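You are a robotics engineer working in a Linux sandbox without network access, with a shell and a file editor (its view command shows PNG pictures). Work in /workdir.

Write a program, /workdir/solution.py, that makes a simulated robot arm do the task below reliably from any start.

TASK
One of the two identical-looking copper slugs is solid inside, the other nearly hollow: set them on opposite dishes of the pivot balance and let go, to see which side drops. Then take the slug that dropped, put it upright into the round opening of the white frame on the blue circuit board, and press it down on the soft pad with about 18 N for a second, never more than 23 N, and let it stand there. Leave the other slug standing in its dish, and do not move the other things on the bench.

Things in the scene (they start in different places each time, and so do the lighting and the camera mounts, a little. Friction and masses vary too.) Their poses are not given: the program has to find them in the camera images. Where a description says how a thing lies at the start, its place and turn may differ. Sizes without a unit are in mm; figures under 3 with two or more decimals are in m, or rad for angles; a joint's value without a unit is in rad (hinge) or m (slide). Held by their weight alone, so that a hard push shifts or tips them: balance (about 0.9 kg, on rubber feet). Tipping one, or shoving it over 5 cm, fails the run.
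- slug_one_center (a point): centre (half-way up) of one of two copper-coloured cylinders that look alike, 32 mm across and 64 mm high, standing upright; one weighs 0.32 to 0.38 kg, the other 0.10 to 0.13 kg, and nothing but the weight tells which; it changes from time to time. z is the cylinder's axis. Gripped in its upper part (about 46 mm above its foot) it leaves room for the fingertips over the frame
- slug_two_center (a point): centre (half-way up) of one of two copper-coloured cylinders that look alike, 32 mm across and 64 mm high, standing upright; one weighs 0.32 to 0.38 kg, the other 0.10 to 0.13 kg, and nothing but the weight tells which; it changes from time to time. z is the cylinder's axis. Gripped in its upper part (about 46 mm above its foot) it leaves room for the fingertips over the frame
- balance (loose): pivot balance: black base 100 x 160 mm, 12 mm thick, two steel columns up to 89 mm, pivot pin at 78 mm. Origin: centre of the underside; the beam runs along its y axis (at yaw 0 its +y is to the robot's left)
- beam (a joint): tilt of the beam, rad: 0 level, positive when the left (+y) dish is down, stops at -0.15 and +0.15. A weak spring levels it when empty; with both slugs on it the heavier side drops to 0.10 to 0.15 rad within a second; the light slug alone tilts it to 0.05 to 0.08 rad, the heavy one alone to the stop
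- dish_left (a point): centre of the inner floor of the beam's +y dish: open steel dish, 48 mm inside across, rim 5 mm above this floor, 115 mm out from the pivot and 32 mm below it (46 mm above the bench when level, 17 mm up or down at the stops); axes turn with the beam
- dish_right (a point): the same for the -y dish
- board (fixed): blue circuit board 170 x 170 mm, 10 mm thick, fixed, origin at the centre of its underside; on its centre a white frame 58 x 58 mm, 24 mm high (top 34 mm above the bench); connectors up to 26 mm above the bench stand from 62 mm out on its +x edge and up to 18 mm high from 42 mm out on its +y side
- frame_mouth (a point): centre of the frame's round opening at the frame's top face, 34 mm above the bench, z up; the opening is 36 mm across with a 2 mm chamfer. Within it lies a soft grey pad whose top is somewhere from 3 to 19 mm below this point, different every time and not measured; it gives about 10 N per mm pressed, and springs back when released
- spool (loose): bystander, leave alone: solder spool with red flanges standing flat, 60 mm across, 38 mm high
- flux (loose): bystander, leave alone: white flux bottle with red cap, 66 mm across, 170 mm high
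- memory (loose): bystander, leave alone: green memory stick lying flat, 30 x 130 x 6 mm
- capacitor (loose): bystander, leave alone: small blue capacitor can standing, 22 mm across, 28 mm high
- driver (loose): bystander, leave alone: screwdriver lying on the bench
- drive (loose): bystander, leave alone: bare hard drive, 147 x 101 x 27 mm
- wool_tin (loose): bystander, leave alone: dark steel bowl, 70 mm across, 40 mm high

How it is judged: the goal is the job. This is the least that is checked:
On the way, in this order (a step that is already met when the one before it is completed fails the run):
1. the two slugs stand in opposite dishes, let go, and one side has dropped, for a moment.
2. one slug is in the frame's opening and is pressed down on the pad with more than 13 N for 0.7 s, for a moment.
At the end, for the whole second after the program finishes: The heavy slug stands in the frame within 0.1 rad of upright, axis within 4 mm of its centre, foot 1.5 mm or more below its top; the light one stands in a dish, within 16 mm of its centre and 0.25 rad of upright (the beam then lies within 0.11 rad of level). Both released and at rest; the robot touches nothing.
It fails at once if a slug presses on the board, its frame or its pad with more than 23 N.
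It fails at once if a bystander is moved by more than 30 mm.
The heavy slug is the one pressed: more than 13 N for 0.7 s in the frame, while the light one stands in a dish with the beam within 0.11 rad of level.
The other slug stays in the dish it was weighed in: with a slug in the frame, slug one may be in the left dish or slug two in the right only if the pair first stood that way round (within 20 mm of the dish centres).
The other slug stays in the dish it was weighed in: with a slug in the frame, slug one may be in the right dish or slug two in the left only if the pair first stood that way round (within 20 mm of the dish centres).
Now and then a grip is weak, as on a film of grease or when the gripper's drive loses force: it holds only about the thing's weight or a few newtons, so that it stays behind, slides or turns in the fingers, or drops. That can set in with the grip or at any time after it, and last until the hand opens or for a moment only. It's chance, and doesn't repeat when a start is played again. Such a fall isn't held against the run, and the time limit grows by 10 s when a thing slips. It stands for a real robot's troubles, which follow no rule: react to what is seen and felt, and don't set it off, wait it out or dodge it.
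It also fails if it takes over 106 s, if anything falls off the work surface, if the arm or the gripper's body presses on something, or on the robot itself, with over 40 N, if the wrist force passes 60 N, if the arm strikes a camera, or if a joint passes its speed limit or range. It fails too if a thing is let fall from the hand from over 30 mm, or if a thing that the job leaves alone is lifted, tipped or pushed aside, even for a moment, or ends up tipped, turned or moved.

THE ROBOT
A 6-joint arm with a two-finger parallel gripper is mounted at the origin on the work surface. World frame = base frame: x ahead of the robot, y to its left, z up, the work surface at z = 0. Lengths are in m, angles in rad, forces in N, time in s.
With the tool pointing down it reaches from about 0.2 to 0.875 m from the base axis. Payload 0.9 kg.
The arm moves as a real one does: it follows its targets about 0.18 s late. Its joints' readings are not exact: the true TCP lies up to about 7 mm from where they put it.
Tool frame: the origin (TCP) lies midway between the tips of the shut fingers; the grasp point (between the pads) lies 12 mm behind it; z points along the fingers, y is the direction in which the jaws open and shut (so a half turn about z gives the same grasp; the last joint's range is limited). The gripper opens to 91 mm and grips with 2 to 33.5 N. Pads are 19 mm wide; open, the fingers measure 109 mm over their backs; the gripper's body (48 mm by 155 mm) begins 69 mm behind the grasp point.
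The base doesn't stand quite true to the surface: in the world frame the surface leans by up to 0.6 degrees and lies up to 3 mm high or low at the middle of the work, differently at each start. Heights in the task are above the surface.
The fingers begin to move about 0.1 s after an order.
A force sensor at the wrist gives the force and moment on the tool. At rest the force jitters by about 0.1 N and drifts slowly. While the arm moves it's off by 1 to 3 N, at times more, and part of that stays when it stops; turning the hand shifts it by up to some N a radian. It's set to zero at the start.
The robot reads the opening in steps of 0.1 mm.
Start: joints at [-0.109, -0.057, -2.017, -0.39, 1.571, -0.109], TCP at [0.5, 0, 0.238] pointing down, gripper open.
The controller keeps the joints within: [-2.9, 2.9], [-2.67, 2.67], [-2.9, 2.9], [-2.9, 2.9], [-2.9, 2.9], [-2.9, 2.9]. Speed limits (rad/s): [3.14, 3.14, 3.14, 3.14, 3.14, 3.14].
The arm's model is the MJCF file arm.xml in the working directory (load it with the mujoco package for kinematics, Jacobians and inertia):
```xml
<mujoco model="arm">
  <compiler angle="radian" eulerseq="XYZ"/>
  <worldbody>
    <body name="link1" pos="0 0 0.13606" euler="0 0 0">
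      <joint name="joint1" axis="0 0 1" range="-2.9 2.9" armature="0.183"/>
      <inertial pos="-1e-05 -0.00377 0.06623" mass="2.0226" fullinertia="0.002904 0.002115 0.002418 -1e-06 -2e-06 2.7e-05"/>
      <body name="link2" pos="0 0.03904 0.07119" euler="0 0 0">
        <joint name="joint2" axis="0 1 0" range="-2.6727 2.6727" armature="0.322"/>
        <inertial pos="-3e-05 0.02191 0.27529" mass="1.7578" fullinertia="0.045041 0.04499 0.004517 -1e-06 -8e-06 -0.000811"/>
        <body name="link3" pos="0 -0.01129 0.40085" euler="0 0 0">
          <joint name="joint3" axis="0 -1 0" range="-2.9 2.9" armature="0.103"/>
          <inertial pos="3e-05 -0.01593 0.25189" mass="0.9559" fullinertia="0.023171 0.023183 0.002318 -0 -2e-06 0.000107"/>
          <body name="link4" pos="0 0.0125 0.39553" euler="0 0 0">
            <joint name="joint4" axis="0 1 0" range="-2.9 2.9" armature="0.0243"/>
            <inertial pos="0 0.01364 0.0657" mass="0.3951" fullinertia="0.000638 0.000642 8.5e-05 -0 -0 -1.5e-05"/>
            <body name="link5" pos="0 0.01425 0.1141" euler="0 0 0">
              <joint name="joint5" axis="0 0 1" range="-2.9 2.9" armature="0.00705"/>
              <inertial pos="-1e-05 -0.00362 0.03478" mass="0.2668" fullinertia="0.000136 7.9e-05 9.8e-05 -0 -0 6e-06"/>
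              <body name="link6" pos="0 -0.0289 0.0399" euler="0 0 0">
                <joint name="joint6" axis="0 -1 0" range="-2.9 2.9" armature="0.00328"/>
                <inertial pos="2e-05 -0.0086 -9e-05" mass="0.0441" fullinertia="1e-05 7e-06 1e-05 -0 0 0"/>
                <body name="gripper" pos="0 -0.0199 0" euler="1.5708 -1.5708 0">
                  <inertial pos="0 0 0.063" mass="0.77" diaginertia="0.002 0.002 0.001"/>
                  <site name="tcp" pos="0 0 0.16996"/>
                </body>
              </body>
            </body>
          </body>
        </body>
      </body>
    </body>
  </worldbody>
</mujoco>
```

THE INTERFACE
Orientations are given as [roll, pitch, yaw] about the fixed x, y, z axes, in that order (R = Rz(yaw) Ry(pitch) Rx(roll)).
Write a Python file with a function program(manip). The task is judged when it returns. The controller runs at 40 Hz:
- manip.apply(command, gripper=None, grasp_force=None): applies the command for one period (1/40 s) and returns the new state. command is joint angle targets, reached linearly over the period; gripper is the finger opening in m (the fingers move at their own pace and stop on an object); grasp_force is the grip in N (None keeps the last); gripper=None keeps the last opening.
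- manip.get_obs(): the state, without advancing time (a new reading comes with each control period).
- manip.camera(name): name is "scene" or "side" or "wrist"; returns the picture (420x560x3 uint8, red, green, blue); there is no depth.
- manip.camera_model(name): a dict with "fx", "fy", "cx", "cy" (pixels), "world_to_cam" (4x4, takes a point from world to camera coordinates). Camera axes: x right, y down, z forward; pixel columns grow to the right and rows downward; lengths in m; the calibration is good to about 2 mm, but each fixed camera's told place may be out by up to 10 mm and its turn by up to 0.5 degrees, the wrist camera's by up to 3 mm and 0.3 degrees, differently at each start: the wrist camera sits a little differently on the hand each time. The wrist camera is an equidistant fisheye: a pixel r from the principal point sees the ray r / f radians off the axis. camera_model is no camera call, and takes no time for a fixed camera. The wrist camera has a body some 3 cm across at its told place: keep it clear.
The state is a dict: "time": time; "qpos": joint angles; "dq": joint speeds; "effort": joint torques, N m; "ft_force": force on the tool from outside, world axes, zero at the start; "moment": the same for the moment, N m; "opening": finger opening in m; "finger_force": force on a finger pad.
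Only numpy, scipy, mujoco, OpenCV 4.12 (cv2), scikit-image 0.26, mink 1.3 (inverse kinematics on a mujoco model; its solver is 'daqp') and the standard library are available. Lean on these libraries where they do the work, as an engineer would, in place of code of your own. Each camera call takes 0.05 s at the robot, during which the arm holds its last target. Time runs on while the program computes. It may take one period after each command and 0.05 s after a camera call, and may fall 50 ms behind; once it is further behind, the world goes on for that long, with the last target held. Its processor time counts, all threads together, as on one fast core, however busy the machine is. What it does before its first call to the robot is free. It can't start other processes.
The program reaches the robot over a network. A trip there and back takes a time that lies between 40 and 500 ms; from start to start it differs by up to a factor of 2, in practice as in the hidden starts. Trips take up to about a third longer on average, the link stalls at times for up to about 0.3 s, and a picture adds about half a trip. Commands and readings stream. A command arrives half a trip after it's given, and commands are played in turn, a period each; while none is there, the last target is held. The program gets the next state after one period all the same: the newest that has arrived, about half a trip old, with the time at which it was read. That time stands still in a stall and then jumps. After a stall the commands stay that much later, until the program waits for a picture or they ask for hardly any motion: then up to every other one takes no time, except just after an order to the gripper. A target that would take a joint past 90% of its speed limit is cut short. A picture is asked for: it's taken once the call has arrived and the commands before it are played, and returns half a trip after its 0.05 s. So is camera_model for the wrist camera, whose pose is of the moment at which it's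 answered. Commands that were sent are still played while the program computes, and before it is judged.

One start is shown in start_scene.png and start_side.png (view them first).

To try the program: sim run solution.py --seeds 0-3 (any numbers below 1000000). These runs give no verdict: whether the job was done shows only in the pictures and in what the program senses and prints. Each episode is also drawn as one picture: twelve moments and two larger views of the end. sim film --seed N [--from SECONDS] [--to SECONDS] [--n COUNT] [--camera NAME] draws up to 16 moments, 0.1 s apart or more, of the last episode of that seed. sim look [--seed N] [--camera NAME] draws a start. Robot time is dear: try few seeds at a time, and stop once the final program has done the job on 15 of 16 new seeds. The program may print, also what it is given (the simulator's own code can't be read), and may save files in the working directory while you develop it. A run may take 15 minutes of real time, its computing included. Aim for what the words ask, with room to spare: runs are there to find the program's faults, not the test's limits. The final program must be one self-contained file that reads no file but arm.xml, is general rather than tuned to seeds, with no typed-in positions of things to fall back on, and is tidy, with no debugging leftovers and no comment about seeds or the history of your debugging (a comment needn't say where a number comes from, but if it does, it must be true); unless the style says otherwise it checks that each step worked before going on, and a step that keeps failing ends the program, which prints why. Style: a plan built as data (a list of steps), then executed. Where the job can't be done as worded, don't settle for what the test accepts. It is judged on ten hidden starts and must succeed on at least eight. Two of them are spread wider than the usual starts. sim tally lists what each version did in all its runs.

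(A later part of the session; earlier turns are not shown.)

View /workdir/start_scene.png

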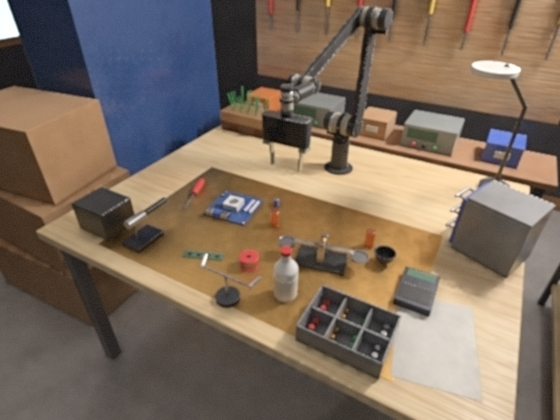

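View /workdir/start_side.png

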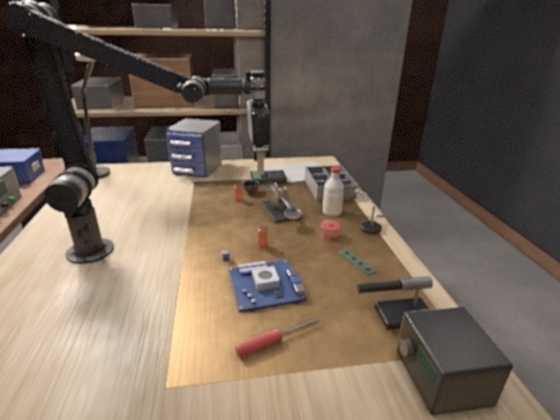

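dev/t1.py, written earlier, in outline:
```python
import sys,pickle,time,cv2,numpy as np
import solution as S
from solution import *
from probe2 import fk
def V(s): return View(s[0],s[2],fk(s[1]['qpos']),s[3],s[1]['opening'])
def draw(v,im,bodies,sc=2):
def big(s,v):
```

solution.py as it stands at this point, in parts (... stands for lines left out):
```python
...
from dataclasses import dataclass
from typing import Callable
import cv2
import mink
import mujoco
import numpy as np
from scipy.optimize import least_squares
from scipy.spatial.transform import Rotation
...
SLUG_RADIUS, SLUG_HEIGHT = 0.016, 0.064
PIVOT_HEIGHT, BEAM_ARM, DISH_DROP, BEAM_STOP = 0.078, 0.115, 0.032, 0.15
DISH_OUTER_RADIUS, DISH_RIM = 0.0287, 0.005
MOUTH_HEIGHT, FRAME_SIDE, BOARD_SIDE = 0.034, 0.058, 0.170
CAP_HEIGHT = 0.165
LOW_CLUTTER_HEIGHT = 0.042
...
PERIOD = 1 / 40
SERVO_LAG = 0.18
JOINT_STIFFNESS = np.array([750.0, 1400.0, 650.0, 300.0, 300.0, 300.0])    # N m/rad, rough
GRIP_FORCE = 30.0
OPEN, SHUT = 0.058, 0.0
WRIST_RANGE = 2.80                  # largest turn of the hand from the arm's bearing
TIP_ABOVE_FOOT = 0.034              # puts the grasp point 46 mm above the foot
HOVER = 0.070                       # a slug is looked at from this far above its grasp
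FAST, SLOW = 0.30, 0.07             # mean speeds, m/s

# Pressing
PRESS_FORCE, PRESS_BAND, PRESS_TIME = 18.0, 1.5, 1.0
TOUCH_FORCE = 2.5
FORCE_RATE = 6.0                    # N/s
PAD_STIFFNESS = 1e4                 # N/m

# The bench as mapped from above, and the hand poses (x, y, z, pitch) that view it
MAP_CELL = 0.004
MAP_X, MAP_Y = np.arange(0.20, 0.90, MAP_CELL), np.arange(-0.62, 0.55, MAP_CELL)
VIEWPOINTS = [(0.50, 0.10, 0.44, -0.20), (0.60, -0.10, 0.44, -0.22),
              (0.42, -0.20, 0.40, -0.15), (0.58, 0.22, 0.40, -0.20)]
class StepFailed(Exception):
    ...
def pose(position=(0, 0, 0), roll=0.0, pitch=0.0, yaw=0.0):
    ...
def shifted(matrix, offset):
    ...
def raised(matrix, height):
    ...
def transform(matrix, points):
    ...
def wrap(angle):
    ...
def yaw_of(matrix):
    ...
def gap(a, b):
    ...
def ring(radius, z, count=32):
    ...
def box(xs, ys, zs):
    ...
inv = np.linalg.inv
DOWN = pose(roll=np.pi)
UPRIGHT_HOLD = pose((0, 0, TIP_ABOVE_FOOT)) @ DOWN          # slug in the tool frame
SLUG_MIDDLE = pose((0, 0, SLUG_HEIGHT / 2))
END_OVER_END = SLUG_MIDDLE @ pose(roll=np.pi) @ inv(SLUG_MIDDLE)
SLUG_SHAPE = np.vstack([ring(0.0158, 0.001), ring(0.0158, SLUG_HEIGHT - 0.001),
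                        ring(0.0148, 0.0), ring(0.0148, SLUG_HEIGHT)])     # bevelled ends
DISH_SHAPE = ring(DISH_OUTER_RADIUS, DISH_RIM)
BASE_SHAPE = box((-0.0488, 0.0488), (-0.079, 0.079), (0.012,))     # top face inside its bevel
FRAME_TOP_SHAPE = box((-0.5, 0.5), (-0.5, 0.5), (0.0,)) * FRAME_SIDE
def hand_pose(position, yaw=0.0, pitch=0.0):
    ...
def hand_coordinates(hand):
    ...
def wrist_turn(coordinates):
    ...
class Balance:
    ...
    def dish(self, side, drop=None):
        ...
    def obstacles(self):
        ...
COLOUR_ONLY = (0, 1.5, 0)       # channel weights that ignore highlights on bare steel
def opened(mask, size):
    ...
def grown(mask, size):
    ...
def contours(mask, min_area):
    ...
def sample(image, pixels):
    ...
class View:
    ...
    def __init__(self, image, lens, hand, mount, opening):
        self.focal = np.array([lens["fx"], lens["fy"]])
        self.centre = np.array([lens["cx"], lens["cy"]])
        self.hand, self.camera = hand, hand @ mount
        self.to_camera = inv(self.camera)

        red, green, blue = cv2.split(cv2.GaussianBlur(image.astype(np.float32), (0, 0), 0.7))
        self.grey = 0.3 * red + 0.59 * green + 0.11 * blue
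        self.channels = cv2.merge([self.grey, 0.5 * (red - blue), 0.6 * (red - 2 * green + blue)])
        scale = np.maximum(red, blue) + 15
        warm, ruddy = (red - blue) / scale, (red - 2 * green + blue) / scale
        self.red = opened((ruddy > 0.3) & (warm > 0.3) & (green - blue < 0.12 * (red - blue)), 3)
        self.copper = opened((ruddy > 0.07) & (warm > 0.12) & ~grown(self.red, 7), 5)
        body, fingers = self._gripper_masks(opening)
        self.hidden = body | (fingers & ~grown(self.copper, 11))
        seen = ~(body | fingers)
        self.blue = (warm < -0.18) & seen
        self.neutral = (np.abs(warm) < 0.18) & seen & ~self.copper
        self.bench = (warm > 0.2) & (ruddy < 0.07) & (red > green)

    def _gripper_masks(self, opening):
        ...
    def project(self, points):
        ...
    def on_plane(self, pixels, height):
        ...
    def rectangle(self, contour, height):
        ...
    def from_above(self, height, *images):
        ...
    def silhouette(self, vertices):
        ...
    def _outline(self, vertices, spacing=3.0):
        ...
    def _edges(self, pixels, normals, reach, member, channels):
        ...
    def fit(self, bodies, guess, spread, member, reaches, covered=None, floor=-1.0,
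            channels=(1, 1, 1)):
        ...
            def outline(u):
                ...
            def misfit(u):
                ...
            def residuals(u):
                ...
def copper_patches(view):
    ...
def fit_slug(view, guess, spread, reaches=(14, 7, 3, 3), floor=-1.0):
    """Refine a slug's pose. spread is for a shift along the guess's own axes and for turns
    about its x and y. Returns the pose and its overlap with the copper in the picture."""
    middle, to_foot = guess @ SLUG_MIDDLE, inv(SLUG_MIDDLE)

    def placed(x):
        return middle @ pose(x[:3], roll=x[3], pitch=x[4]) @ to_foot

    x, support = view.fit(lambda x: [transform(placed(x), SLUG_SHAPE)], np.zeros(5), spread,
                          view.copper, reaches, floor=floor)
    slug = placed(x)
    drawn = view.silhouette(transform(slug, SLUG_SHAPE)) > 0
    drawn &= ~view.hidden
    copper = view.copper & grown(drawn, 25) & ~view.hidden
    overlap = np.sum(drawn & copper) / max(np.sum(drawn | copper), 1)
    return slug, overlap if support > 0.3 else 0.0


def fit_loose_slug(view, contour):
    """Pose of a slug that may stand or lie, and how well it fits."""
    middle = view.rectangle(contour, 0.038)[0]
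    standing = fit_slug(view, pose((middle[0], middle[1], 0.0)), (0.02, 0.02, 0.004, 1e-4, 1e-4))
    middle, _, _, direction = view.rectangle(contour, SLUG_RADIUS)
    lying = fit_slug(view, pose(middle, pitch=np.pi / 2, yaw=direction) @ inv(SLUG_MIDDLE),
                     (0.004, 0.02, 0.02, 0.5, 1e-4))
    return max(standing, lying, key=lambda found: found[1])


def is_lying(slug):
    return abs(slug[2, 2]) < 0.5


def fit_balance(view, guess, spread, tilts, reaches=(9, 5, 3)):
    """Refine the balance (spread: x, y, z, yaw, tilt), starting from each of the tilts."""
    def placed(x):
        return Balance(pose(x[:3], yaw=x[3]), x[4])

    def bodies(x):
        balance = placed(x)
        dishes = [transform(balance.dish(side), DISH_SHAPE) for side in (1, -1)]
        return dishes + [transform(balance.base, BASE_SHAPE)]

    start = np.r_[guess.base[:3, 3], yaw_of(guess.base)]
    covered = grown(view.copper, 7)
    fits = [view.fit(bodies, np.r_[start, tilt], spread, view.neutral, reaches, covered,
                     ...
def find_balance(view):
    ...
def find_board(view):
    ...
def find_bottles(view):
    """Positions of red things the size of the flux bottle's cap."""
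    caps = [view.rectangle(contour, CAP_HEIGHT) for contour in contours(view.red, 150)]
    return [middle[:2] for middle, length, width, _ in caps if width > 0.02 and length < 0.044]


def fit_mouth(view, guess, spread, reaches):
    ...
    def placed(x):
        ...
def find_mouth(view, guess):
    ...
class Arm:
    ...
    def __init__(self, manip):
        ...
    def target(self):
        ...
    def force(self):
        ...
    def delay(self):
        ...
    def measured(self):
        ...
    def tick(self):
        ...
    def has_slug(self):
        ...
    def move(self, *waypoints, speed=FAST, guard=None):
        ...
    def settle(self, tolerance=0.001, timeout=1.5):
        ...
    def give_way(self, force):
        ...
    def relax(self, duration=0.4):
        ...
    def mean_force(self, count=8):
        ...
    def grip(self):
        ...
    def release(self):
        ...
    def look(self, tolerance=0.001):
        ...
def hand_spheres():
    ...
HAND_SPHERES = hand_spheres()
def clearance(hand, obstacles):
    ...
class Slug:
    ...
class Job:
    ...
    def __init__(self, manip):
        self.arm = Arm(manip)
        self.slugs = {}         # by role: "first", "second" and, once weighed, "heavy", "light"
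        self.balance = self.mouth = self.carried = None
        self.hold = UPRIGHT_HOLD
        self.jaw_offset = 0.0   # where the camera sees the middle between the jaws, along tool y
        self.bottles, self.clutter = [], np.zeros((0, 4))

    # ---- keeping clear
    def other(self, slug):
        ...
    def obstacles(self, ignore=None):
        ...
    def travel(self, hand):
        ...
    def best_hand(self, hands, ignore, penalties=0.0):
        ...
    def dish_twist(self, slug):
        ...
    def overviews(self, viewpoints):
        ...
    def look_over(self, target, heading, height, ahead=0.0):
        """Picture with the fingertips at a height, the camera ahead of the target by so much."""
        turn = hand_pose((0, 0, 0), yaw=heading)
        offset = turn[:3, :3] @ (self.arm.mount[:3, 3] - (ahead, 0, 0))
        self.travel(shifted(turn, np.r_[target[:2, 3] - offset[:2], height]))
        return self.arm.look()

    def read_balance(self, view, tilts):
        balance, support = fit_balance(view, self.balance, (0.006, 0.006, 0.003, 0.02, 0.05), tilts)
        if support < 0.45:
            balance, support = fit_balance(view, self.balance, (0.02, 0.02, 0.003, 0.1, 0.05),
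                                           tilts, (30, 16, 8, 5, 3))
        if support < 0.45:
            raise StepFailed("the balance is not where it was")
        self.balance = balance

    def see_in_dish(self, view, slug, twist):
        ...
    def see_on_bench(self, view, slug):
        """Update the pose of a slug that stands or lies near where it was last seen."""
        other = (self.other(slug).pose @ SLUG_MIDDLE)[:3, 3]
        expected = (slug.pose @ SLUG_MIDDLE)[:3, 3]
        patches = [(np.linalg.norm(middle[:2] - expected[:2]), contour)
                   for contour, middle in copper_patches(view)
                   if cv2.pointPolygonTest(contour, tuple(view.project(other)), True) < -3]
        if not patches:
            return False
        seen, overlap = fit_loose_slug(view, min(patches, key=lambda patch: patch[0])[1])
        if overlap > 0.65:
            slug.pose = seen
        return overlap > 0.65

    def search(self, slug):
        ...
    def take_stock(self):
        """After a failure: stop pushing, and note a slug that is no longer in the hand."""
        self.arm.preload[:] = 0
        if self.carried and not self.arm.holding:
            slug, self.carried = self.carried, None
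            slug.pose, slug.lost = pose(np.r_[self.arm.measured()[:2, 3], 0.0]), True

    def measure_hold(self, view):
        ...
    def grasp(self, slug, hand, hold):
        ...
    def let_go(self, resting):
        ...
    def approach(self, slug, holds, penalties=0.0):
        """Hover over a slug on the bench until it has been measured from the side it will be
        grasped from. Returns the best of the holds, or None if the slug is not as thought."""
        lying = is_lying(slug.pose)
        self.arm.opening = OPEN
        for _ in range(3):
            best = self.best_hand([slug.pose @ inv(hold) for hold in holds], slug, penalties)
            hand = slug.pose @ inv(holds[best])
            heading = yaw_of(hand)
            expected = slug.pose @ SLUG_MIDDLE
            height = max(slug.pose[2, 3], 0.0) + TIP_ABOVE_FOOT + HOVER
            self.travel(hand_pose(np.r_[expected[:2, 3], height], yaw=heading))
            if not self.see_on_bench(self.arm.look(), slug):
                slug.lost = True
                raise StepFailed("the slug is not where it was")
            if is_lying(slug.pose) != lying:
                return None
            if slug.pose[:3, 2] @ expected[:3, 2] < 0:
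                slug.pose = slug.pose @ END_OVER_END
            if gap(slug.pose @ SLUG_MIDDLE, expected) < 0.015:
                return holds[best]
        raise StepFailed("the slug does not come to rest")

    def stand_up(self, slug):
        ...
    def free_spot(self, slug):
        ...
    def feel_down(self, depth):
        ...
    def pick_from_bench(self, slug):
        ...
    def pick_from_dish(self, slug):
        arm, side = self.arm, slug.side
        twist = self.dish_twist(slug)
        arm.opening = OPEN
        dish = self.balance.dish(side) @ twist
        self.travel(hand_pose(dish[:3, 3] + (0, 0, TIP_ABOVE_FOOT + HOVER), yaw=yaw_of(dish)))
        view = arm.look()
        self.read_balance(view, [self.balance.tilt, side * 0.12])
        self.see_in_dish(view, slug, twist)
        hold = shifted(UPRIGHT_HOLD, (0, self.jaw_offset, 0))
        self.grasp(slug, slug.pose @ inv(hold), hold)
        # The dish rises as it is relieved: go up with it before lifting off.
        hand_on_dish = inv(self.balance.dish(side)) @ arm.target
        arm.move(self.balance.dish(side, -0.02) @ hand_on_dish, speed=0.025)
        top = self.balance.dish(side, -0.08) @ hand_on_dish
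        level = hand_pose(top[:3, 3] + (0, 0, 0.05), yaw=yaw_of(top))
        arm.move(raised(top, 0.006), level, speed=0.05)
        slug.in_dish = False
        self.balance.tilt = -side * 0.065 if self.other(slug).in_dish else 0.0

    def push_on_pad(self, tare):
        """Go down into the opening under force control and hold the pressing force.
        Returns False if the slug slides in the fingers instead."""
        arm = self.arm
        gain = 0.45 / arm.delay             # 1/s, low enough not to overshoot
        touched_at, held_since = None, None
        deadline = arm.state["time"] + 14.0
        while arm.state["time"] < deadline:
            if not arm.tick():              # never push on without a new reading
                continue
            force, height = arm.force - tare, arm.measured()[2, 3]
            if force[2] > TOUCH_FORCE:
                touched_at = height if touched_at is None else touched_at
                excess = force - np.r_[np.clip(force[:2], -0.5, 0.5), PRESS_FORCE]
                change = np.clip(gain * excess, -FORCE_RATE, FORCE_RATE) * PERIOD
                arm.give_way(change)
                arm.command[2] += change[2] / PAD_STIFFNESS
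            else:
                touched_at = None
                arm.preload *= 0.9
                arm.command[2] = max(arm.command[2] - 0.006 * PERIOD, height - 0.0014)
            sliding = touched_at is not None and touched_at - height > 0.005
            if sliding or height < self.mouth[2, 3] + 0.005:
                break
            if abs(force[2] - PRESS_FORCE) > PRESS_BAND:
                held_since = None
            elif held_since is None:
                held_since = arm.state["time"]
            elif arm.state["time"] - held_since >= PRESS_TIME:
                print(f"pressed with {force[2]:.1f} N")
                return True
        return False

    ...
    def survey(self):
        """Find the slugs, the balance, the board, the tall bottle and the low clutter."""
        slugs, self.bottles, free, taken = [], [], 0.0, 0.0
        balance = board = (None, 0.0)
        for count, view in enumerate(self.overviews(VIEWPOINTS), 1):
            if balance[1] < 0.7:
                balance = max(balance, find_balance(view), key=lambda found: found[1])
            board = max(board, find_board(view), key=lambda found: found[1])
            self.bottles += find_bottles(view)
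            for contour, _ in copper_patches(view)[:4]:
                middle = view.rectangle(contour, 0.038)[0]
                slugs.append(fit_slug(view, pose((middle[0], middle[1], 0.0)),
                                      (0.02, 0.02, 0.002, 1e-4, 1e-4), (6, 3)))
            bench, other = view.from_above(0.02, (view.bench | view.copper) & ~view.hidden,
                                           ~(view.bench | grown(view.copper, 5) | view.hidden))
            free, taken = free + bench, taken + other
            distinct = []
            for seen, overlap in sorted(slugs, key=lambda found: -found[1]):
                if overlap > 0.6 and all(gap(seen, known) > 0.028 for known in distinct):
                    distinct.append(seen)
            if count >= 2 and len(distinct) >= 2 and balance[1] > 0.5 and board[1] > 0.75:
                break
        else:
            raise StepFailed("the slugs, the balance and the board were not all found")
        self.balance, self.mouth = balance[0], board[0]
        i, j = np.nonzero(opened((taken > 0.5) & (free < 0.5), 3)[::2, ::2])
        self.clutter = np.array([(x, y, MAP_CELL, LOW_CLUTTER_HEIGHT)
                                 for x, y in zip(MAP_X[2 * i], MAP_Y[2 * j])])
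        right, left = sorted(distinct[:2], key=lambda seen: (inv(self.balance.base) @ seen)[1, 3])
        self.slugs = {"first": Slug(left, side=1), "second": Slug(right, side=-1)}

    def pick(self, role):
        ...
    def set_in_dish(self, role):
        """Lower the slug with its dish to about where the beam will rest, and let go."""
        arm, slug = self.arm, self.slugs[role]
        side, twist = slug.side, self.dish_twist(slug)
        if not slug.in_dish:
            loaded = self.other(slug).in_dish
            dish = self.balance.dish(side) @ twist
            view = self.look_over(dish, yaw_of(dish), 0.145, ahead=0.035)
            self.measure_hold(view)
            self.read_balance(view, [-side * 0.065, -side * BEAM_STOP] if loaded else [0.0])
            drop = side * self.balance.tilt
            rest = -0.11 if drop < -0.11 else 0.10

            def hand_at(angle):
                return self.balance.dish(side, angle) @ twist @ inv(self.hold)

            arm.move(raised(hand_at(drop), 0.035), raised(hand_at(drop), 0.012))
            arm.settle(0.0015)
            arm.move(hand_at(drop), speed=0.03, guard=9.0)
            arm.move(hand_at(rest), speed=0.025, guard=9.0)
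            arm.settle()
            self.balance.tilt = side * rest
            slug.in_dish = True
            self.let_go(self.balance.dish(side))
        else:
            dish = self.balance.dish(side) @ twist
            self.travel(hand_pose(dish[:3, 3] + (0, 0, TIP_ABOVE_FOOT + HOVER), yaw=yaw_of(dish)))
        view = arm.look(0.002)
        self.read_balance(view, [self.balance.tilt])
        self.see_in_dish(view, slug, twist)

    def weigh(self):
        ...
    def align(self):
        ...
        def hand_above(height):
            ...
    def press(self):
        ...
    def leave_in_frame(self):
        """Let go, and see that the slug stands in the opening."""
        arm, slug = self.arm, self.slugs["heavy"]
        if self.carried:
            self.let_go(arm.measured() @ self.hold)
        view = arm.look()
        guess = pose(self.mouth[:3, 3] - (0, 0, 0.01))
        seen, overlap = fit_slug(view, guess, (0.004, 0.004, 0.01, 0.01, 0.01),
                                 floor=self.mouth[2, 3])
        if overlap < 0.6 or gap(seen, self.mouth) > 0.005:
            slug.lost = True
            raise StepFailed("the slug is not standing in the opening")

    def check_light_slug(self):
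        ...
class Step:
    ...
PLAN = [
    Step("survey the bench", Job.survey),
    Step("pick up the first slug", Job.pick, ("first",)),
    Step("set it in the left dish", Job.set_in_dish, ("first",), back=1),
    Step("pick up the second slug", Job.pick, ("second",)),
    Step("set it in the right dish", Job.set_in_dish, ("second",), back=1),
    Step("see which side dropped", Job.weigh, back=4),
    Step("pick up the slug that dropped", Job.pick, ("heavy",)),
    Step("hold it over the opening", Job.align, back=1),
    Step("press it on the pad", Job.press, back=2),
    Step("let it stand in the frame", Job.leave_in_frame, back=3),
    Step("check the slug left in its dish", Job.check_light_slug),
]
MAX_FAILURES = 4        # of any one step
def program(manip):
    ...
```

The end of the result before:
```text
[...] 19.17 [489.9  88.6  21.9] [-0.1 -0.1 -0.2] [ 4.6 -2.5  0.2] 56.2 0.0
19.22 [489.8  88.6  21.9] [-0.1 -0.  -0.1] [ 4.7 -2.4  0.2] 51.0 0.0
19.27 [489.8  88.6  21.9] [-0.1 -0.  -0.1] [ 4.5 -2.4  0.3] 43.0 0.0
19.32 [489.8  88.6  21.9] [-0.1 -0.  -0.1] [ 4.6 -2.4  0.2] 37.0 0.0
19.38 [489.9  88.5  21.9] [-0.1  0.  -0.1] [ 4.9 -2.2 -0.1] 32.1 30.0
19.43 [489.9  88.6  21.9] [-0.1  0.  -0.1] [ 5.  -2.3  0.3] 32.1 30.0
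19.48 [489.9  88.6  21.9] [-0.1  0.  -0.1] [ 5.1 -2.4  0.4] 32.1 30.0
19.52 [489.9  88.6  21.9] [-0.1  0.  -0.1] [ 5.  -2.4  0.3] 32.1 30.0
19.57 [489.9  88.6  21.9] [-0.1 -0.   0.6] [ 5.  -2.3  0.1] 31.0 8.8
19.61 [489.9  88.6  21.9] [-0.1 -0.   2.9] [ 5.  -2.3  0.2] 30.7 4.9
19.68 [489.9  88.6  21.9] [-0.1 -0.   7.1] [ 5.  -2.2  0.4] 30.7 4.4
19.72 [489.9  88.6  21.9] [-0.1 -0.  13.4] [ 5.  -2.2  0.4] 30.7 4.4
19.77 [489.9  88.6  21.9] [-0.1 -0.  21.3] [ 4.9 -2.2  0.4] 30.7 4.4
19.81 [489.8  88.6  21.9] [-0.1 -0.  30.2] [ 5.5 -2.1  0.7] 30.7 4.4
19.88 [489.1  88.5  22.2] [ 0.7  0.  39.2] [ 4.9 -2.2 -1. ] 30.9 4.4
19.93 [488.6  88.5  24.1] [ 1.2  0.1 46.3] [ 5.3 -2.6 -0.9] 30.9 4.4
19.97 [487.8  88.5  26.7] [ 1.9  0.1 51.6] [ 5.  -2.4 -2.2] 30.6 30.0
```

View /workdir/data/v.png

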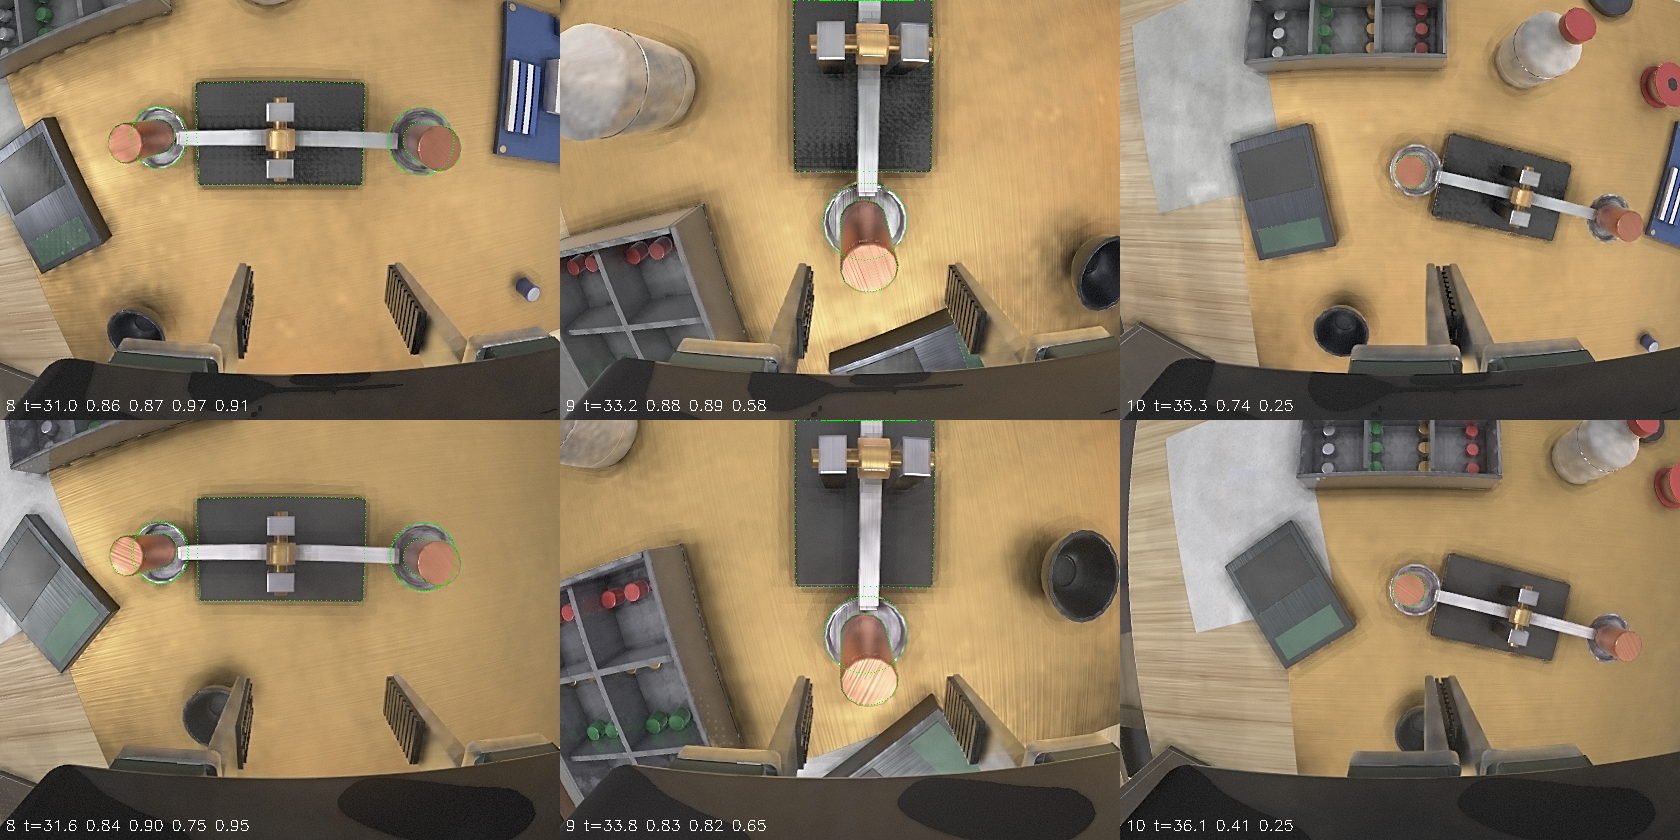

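```bash
cd /workdir; cat > dev/t4.py <<'EOF'
from t1 import *
np.set_printoptions(precision=1,suppress=True,linewidth=200)
def load(i):
    log,sh,lens,mount,notes=pickle.load(open(f'data/r{i}.pkl','rb')); return log,[(s[0],s[1],lens,mount,s[2]) for s in sh],notes
if __name__=='__main__':
  out=[]
  for i,k in ((3,9),(1,9),(1,8),(0,9),(0,10),(2,9)):
    s=load(i)[1][k]; v=V(s); im=s[0][...,::-1].copy(); m=im.copy(); m[v.copper]=(255,0,255)
    sl=np.s_[170:360,240:390] if k!=8 else np.s_[40:230,70:220]
    out.append(cv2.resize(np.vstack([im[sl],m[sl]]),None,fx=2,fy=2))
    if k==9: print(s[0][265,295:325:4].tolist(), s[0][265,345:350:4].tolist())
  cv2.imwrite('data/v.png',np.hstack(out))
  fit=View.fit
  for i in range(5):
    log,sh,notes=load(i)
    for k in (0,1):
        v=V(sh[k]); print('   red',[np.array(v.rectangle(c,CAP_HEIGHT)[1:3])*1e3 for c in contours(v.red,150)])
    holds=[n[2][0][2] for n in notes if n[1]=='measure_hold']
    for k,h in zip((2,5),holds):
        t=sh[k][1]['time']; zg=[fk(o['qpos'])[2,3] for q,o,_ in log if o['time']>t and o['finger_force']>5][0]*1e3
        r=[]
        for ch in ((1,1,1),(.3,1,1),(0,1,1),(0,0,1.5)):
            v=V(sh[k]); v.channels*=np.float32(ch); x,o=fit_slug(v,pose(np.r_[v.hand[:2,3],0]),(.02,.02,.01,1e-4,1e-4)); r.append(x[2,3]*1e3-(zg-h))
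        print(i,k,'true',round(zg-h,1),'err',np.array(r))
EOF
python dev/t4.py
```

View /workdir/data/v.png

```text
[[255, 204, 170], [245, 191, 157], [247, 194, 159], [243, 188, 155], [244, 189, 155], [237, 181, 147], [248, 195, 161], [240, 185, 151]] [[233, 204, 138], [224, 193, 128]]
[[219, 170, 133], [239, 196, 157], [247, 214, 174], [255, 232, 193], [240, 208, 171], [247, 218, 180], [249, 218, 178], [244, 215, 175]] [[220, 184, 127], [214, 177, 121]]
[[118, 79, 62], [126, 86, 69], [120, 80, 63], [125, 86, 69], [118, 80, 63], [118, 79, 62], [119, 81, 64], [123, 85, 68]] [[166, 132, 92], [167, 134, 93]]
[[240, 202, 165], [242, 191, 156], [233, 177, 143], [244, 187, 153], [245, 189, 155], [250, 194, 159], [251, 191, 158], [224, 160, 128]] [[131, 108, 72], [124, 103, 70]]
   red [array([77.1, 13.9]), array([42.1, 40.9])]
   red [array([26.4, 24.2]), array([43.1, 40.4])]
0 2 true -2.9 err [-4.8 -5.5 -5.  -5.2]
0 5 true -1.4 err [-4.5 -4.6 -7.6 -6.6]
   red [array([51.6, 41.5])]
   red [array([74.9, 16.7]), array([44.8, 41.8]), array([30.7, 24.7])]
1 2 true -0.5 err [-10.1  -6.4  -6.7  -7.2]
1 5 true -2.8 err [-6.5 -5.7 -5.8 -4.8]
   red [array([73.8, 20.2]), array([52.8, 42.3]), array([25.5, 12.8])]
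   red [array([72. , 17.3]), array([47.5, 42. ]), array([29.4, 25.1])]
2 2 true -0.6 err [-4.8 -5.2 -9.6 -7.5]
2 5 true -2.0 err [-6.5 -6.  -8.3 -8.3]
   red [array([69.9, 16.8]), array([51.8, 40.9]), array([26.6, 25.6])]
   red [array([70.2, 14.8]), array([43.4, 41.2]), array([27.7, 24.1])]
3 2 true -2.5 err [-4.5 -2.7 -5.1 -4.7]
3 5 true -4.3 err [-4.2 -3.7 -4.9 -5.6]
   red [array([73.8, 17.9]), array([51. , 42.9])]
   red [array([75.4, 16.1]), array([46.3, 41.5]), array([25., 21.])]
4 2 true -2.0 err [-9.5 -8.4 -8.8 -8. ]
4 5 true -8.4 err [-6.1 -5.8 -4.6 -5.5]
```

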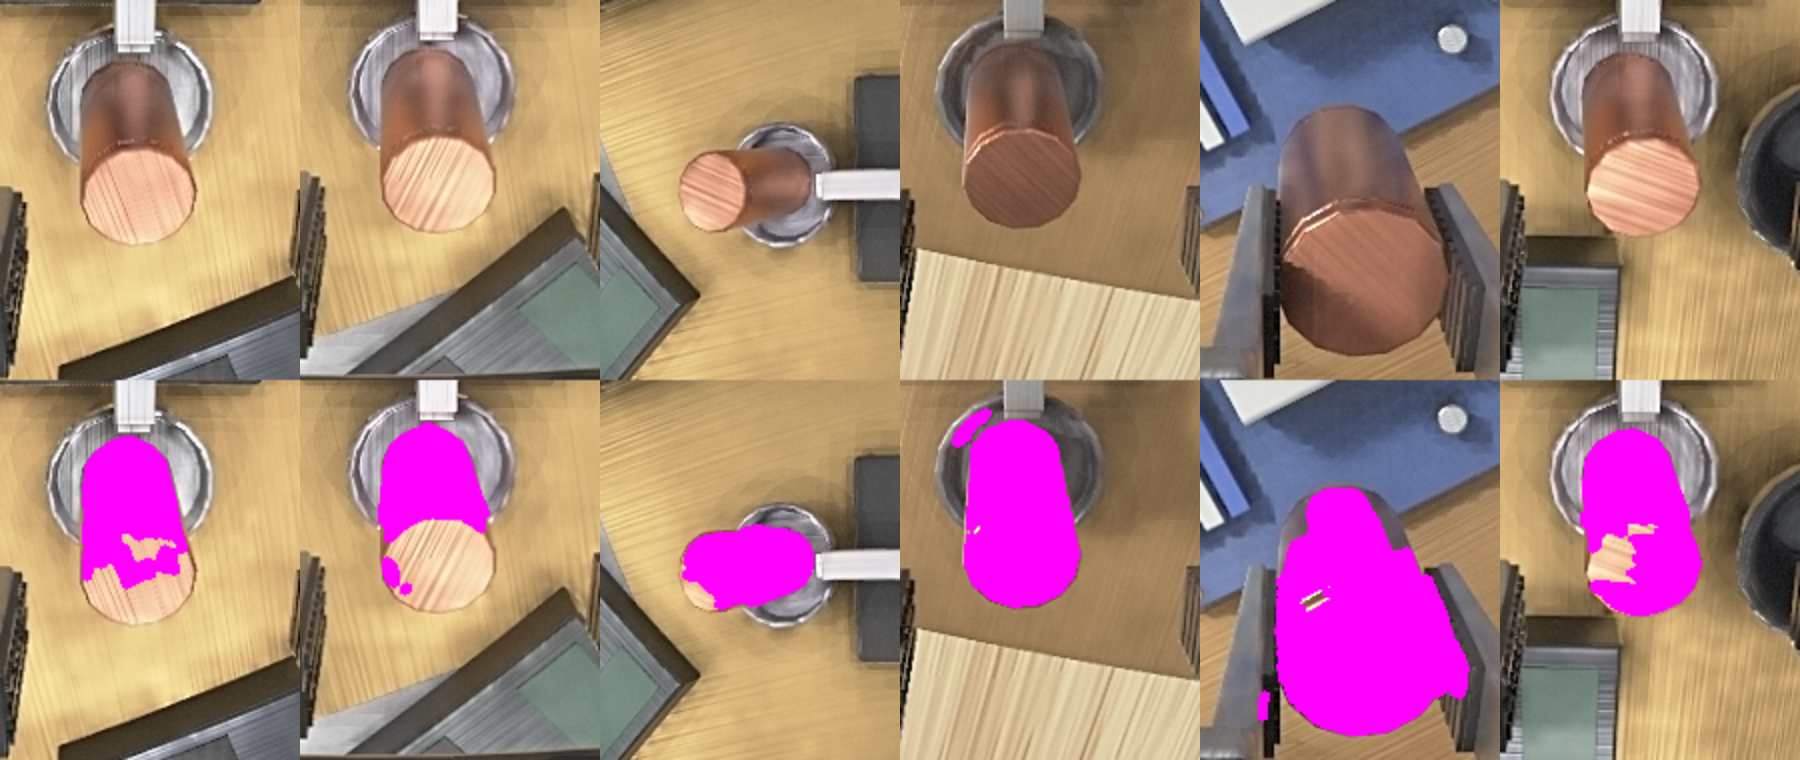

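```bash
cd /workdir; cat > dev/ed.py <<'EOF'
class E:
    def __init__(s): s.s=open('solution.py').read()
    def rep(s,a,b,n=1):
        assert s.s.count(a)==n,(a,s.s.count(a)); s.s=s.s.replace(a,b)
    def between(s,a,b,new):
        i=s.s.index(a); j=s.s.index(b,i); s.s=s.s[:i]+new+s.s[j:]
    def save(s): open('solution.py','w').write(s.s)
EOF
python - <<'EOF'
import sys; sys.path.insert(0,'dev')
from ed import E
e=E()
e.rep("        body, fingers = self._gripper_masks(opening)\n","""        self.glare = (red > 205) & ~self.copper     # too bright for its colour to be trusted
        self.pale_copper = self.glare & (green - blue < 48) & (red - green > 15)
        body, fingers = self._gripper_masks(opening)
""")
e.between("    x, support = view.fit(lambda x: [transform(placed(x), SLUG_SHAPE)]","def is_lying",'''    x, support = view.fit(lambda x: [transform(placed(x), SLUG_SHAPE)], np.zeros(5), spread,
                          view.copper + 0.6 * view.pale_copper, reaches, floor=floor)
    slug = placed(x)
    drawn = (view.silhouette(transform(slug, SLUG_SHAPE)) > 0) & ~view.hidden
    copper = view.copper & grown(drawn, 25) & ~view.hidden
    if support < 0.3 or np.sum(drawn & copper) <= 0.25 * drawn.sum():
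        return slug, 0.0
    return slug, np.sum(drawn & copper) / np.sum((drawn | copper) & ~view.glare)


def fit_resting_slug(view, guess, level):
    """Refine a slug that stands or lies on the bench, whose height is level, or on a thing."""
    if is_lying(guess):
        lowest, spread = level + SLUG_RADIUS, np.array([0.004, 0.02, 0.02, 0.5, 1e-4])
    else:
        lowest, spread = level, np.array([0.02, 0.02, 0.004, 1e-4, 1e-4])
    slug, overlap = fit_slug(view, guess, spread)
    if overlap > 0 and slug[2, 3] < lowest + 0.002:
        spread[spread == 0.004] = 0.0003
        return fit_slug(view, raised(slug, lowest - slug[2, 3]), spread, (4, 3))
    return slug, overlap


def slug_guesses(view, contour, level):
    """A standing and a lying pose that would explain a copper patch."""
    middle = view.rectangle(contour, level + 0.038)[0]
    standing = pose((middle[0], middle[1], level))
    middle, _, _, direction = view.rectangle(contour, level + SLUG_RADIUS)
    return [standing, pose(middle, pitch=np.pi / 2, yaw=direction) @ inv(SLUG_MIDDLE)]


''')
e.rep('''        if not patches:
            return False
        seen, overlap = fit_loose_slug(view, min(patches, key=lambda patch: patch[0])[1])
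''','''        level = self.balance.base[2, 3]
        guesses = [] if slug.lost else [slug.pose]
        if patches:
            guesses += slug_guesses(view, min(patches, key=lambda patch: patch[0])[1], level)
        seen, overlap = max((fit_resting_slug(view, guess, level) for guess in guesses),
                            key=lambda found: found[1], default=(None, 0.0))
''')
e.rep('''                middle = view.rectangle(contour, 0.038)[0]
                slugs.append(fit_slug(view, pose((middle[0], middle[1], 0.0)),
                                      (0.02, 0.02, 0.002, 1e-4, 1e-4), (6, 3)))
''','''                standing = slug_guesses(view, contour, 0.0)[0]
                slugs.append(fit_slug(view, standing, (0.02, 0.02, 0.002, 1e-4, 1e-4), (6, 3)))
''')
e.rep("length < 0.044]","length < 0.038]")
e.rep("if width > 0.02 and","if width > 0.018 and")
e.rep("    def read_balance(",'''    def look_at_slug(self, foot, heading):
        """Picture from above a grasp. Each failure changes the angle, to get out of glare."""
        back = hand_pose(foot + (0, 0, TIP_ABOVE_FOOT + HOVER), yaw=heading)
        self.arm.opening = OPEN
        self.travel(back @ pose(((0, -0.03, 0.015)[self.failures % 3], 0, 0)))
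        return self.arm.look()

    def read_balance(''')
e.rep("        self.bottles, self.clutter = [], np.zeros((0, 4))\n","        self.bottles, self.clutter = [], np.zeros((0, 4))\n        self.failures = 0\n")
e.rep("        self.arm.preload[:] = 0\n","        self.failures += 1\n        self.arm.preload[:] = 0\n")
e.rep('''        lying = is_lying(slug.pose)
        self.arm.opening = OPEN
''','''        lying = is_lying(slug.pose)
''')
e.between("            hand = slug.pose @ inv(holds[best])\n","                slug.lost = True",'''            expected = slug.pose @ SLUG_MIDDLE
            view = self.look_at_slug(np.r_[expected[:2, 3], slug.pose[2, 3]],
                                     yaw_of(slug.pose @ inv(holds[best])))
            if not self.see_on_bench(view, slug):
''')
e.rep('''        arm.opening = OPEN
        dish = self.balance.dish(side) @ twist
        self.travel(hand_pose(dish[:3, 3] + (0, 0, TIP_ABOVE_FOOT + HOVER), yaw=yaw_of(dish)))
        view = arm.look()
''','''        dish = self.balance.dish(side) @ twist
        view = self.look_at_slug(dish[:3, 3], yaw_of(dish))
''')
e.rep('''        else:
            dish = self.balance.dish(side) @ twist
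            self.travel(hand_pose(dish[:3, 3] + (0, 0, TIP_ABOVE_FOOT + HOVER), yaw=yaw_of(dish)))
        view = arm.look(0.002)
''','''            view = arm.look(0.002)
        else:
            dish = self.balance.dish(side) @ twist
            view = self.look_at_slug(dish[:3, 3], yaw_of(dish))
''')
e.rep("gain = 0.45 / arm.delay ","gain = 0.55 / arm.delay ")
e.rep("FORCE_RATE = 6.0","FORCE_RATE = 8.0")
e.save()
EOF
cat > dev/t5.py <<'EOF'
from t4 import *
np.set_printoptions(precision=1,suppress=True,linewidth=200)
for i,k in ((3,9),(1,9),(0,9),(2,9),(4,9),(1,4),(1,7)):
    s=load(i)[1][k]; v=V(s); b=[b for b,q in s[4] if len(b[0])>100][-1][0]
    foot,top=b[64:96].mean(0),b[96:].mean(0); z=(top-foot)/.064; T=pose(foot+(.002,.002,0)); T[:3,:3]=Rotation.align_vectors([z],[[0,0,1]])[0].as_matrix()
    x,o=fit_slug(v,T,(0.006, 0.006, 0.002, 0.01, 0.01)); print(i,k,(x[:3,3]-foot)*1e3,round(o,2))
for i in range(5):
  for k in (2,5):
    v=V(load(i)[1][k]); c=min(copper_patches(v),key=lambda p:np.linalg.norm(p[1][:2]-v.hand[:2,3]))[0]
    print([(fit_resting_slug(v,g,-.003)[0][:3,3]*1e3,round(fit_resting_slug(v,g,-.003)[1],2)) for g in slug_guesses(v,c,-.003)])
EOF
python dev/t5.py
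cat > dev/drop.py <<'EOF'

_p2=program
def program(manip):
    """test harness: the fingers' drive gives way once, DELAY s after grip number N"""
    N,DELAY=eval(open('data/drop.cfg').read())
    st=dict(n=0,g=None,t=None,done=False)
    class M:
        def __getattr__(s,n): return getattr(manip,n)
        def apply(s,q,gripper=None,grasp_force=None):
            o=manip.get_obs()
            if o['finger_force']>20 and st['g']!='held' and gripper==0 and o['opening']>.02: st['n']+=1; st['g']='held'; st['t']=o['time']
            if gripper: st['g']=None
            if st['n']==N and st['g']=='held' and o['time']>st['t']+DELAY:
                grasp_force=2.0
            return manip.apply(q,gripper=gripper,grasp_force=grasp_force)
    _p2(M())
EOF
python dev/mk.py dev/drop.py; echo "(3,2.6)" > data/drop.cfg;  sim run dev/run.py --seeds 4
```

```text
3 9 [-0.   0.2 -1.2] 0.93
1 9 [-0.   0.2 -0.2] 0.91
0 9 [-0.  -0.  -0.1] 0.92
2 9 [-0.   0.2 -1. ] 0.96
4 9 [ 0.   0.2 -1.7] 0.93
1 4 [ 0.1 -0.   1.2] 0.94
1 7 [ 0.  -0.1  0.1] 0.91
[(array([511.6, 148.2,  -3.5]), np.float64(0.92)), (array([525.1, 148.9,   8.9]), 0.0)]
[(array([590.5,  92.3,  -3.4]), np.float64(0.89)), (array([593.2,  75.5,  21.2]), 0.0)]
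[(array([412.5, 209.1,  -3.3]), np.float64(0.8)), (array([370.1, 184. ,  22.2]), 0.0)]
[(array([441.8,  87.3,  -3.3]), np.float64(0.81)), (array([450. ,  73.6,  19.8]), 0.0)]
[(array([457.3,  47.6,  -3.3]), np.float64(0.86)), (array([497.4,  43.9,  25.8]), 0.0)]
[(array([445.4, -68.6,  -3.5]), np.float64(0.86)), (array([444. , -85.8,  24.3]), 0.0)]
[(array([488.2, 153.1,  -3.3]), np.float64(0.86)), (array([463.1, 145.9,  21.5]), 0.0)]
[(array([475.8,  29.9,  -3.5]), np.float64(0.86)), (array([464.3, -10.6,  28.5]), np.float64(0.54))]
[(array([335.6, 267.9,  -3.4]), np.float64(0.79)), (array([350.9, 261.1,  15.6]), 0.0)]
[(array([487.6,  89.9,  -3.1]), 0.0), (array([509.5,  77.8,  20.6]), 0.0)]
seed 4: ran (70.58 s, 0.49 s of it while the program computed)
  peaks (forces smoothed over 0.04 s; joint_speed as a share of its limit): {'wrist_N': 14.17, 'joint_speed': 0.71}
  printed:
      3.4 s  done: survey the bench
      9.4 s  done: pick up the first slug
     16.2 s  done: set it in the left dish
     21.7 s  done: pick up the second slug
     29.1 s  done: set it in the right dish
    the left side dropped, by 0.151 rad
     31.2 s  done: see which side dropped
     38.0 s  done: pick up the slug that dropped
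     38.8 s  failed to hold it over the opening: the slug slipped out of the fingers
     47.9 s  done: pick up the slug that dropped
     54.0 s  done: hold it over the opening
    pressed with 17.9 N
     63.0 s  done: press it on the pad
     65.0 s  done: let it stand in the frame
     67.6 s  failed to check the slug left in its dish: a slug is not standing in its dish
     68.1 s  failed to check the slug left in its dish: a slug is not standing in its dish
     68.6 s  failed to check the slug left in its dish: a slug is not standing in its dish
     69.1 s  failed to check the slug left in its dish: a slug is not standing in its dish
    giving up: could not check the slug left in its dish
        3.4 survey (array([598.7, 228.5,  -3.5]), np.float64(-0.21), array([ 522.5, -272.3,   34. ]), [[790.6, 127.5]], 2610)
        12.0 measure_hold (array([ 1.5,  0.7, 34.3]), np.float64(-0.009))
        25.2 measure_hold (array([ 0.1,  0.9, 32.1]), np.float64(-0.002))
        51.6 measure_hold (array([ 1.9,  0.5, 27.9]), np.float64(0.046))
        53.3 measure_hold (array([ 2.1,  0.8, 28.9]), np.float64(0.03))
        65.0 leave_in_frame [  0.8  -0.3 -11.8]
    weak [(8.5, 23.2), (38.6, 1.9)]
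    saved 5 delay 0.36
seed 4 drawn, picture: /workdir/pics/film_10_4.png
1 run
```

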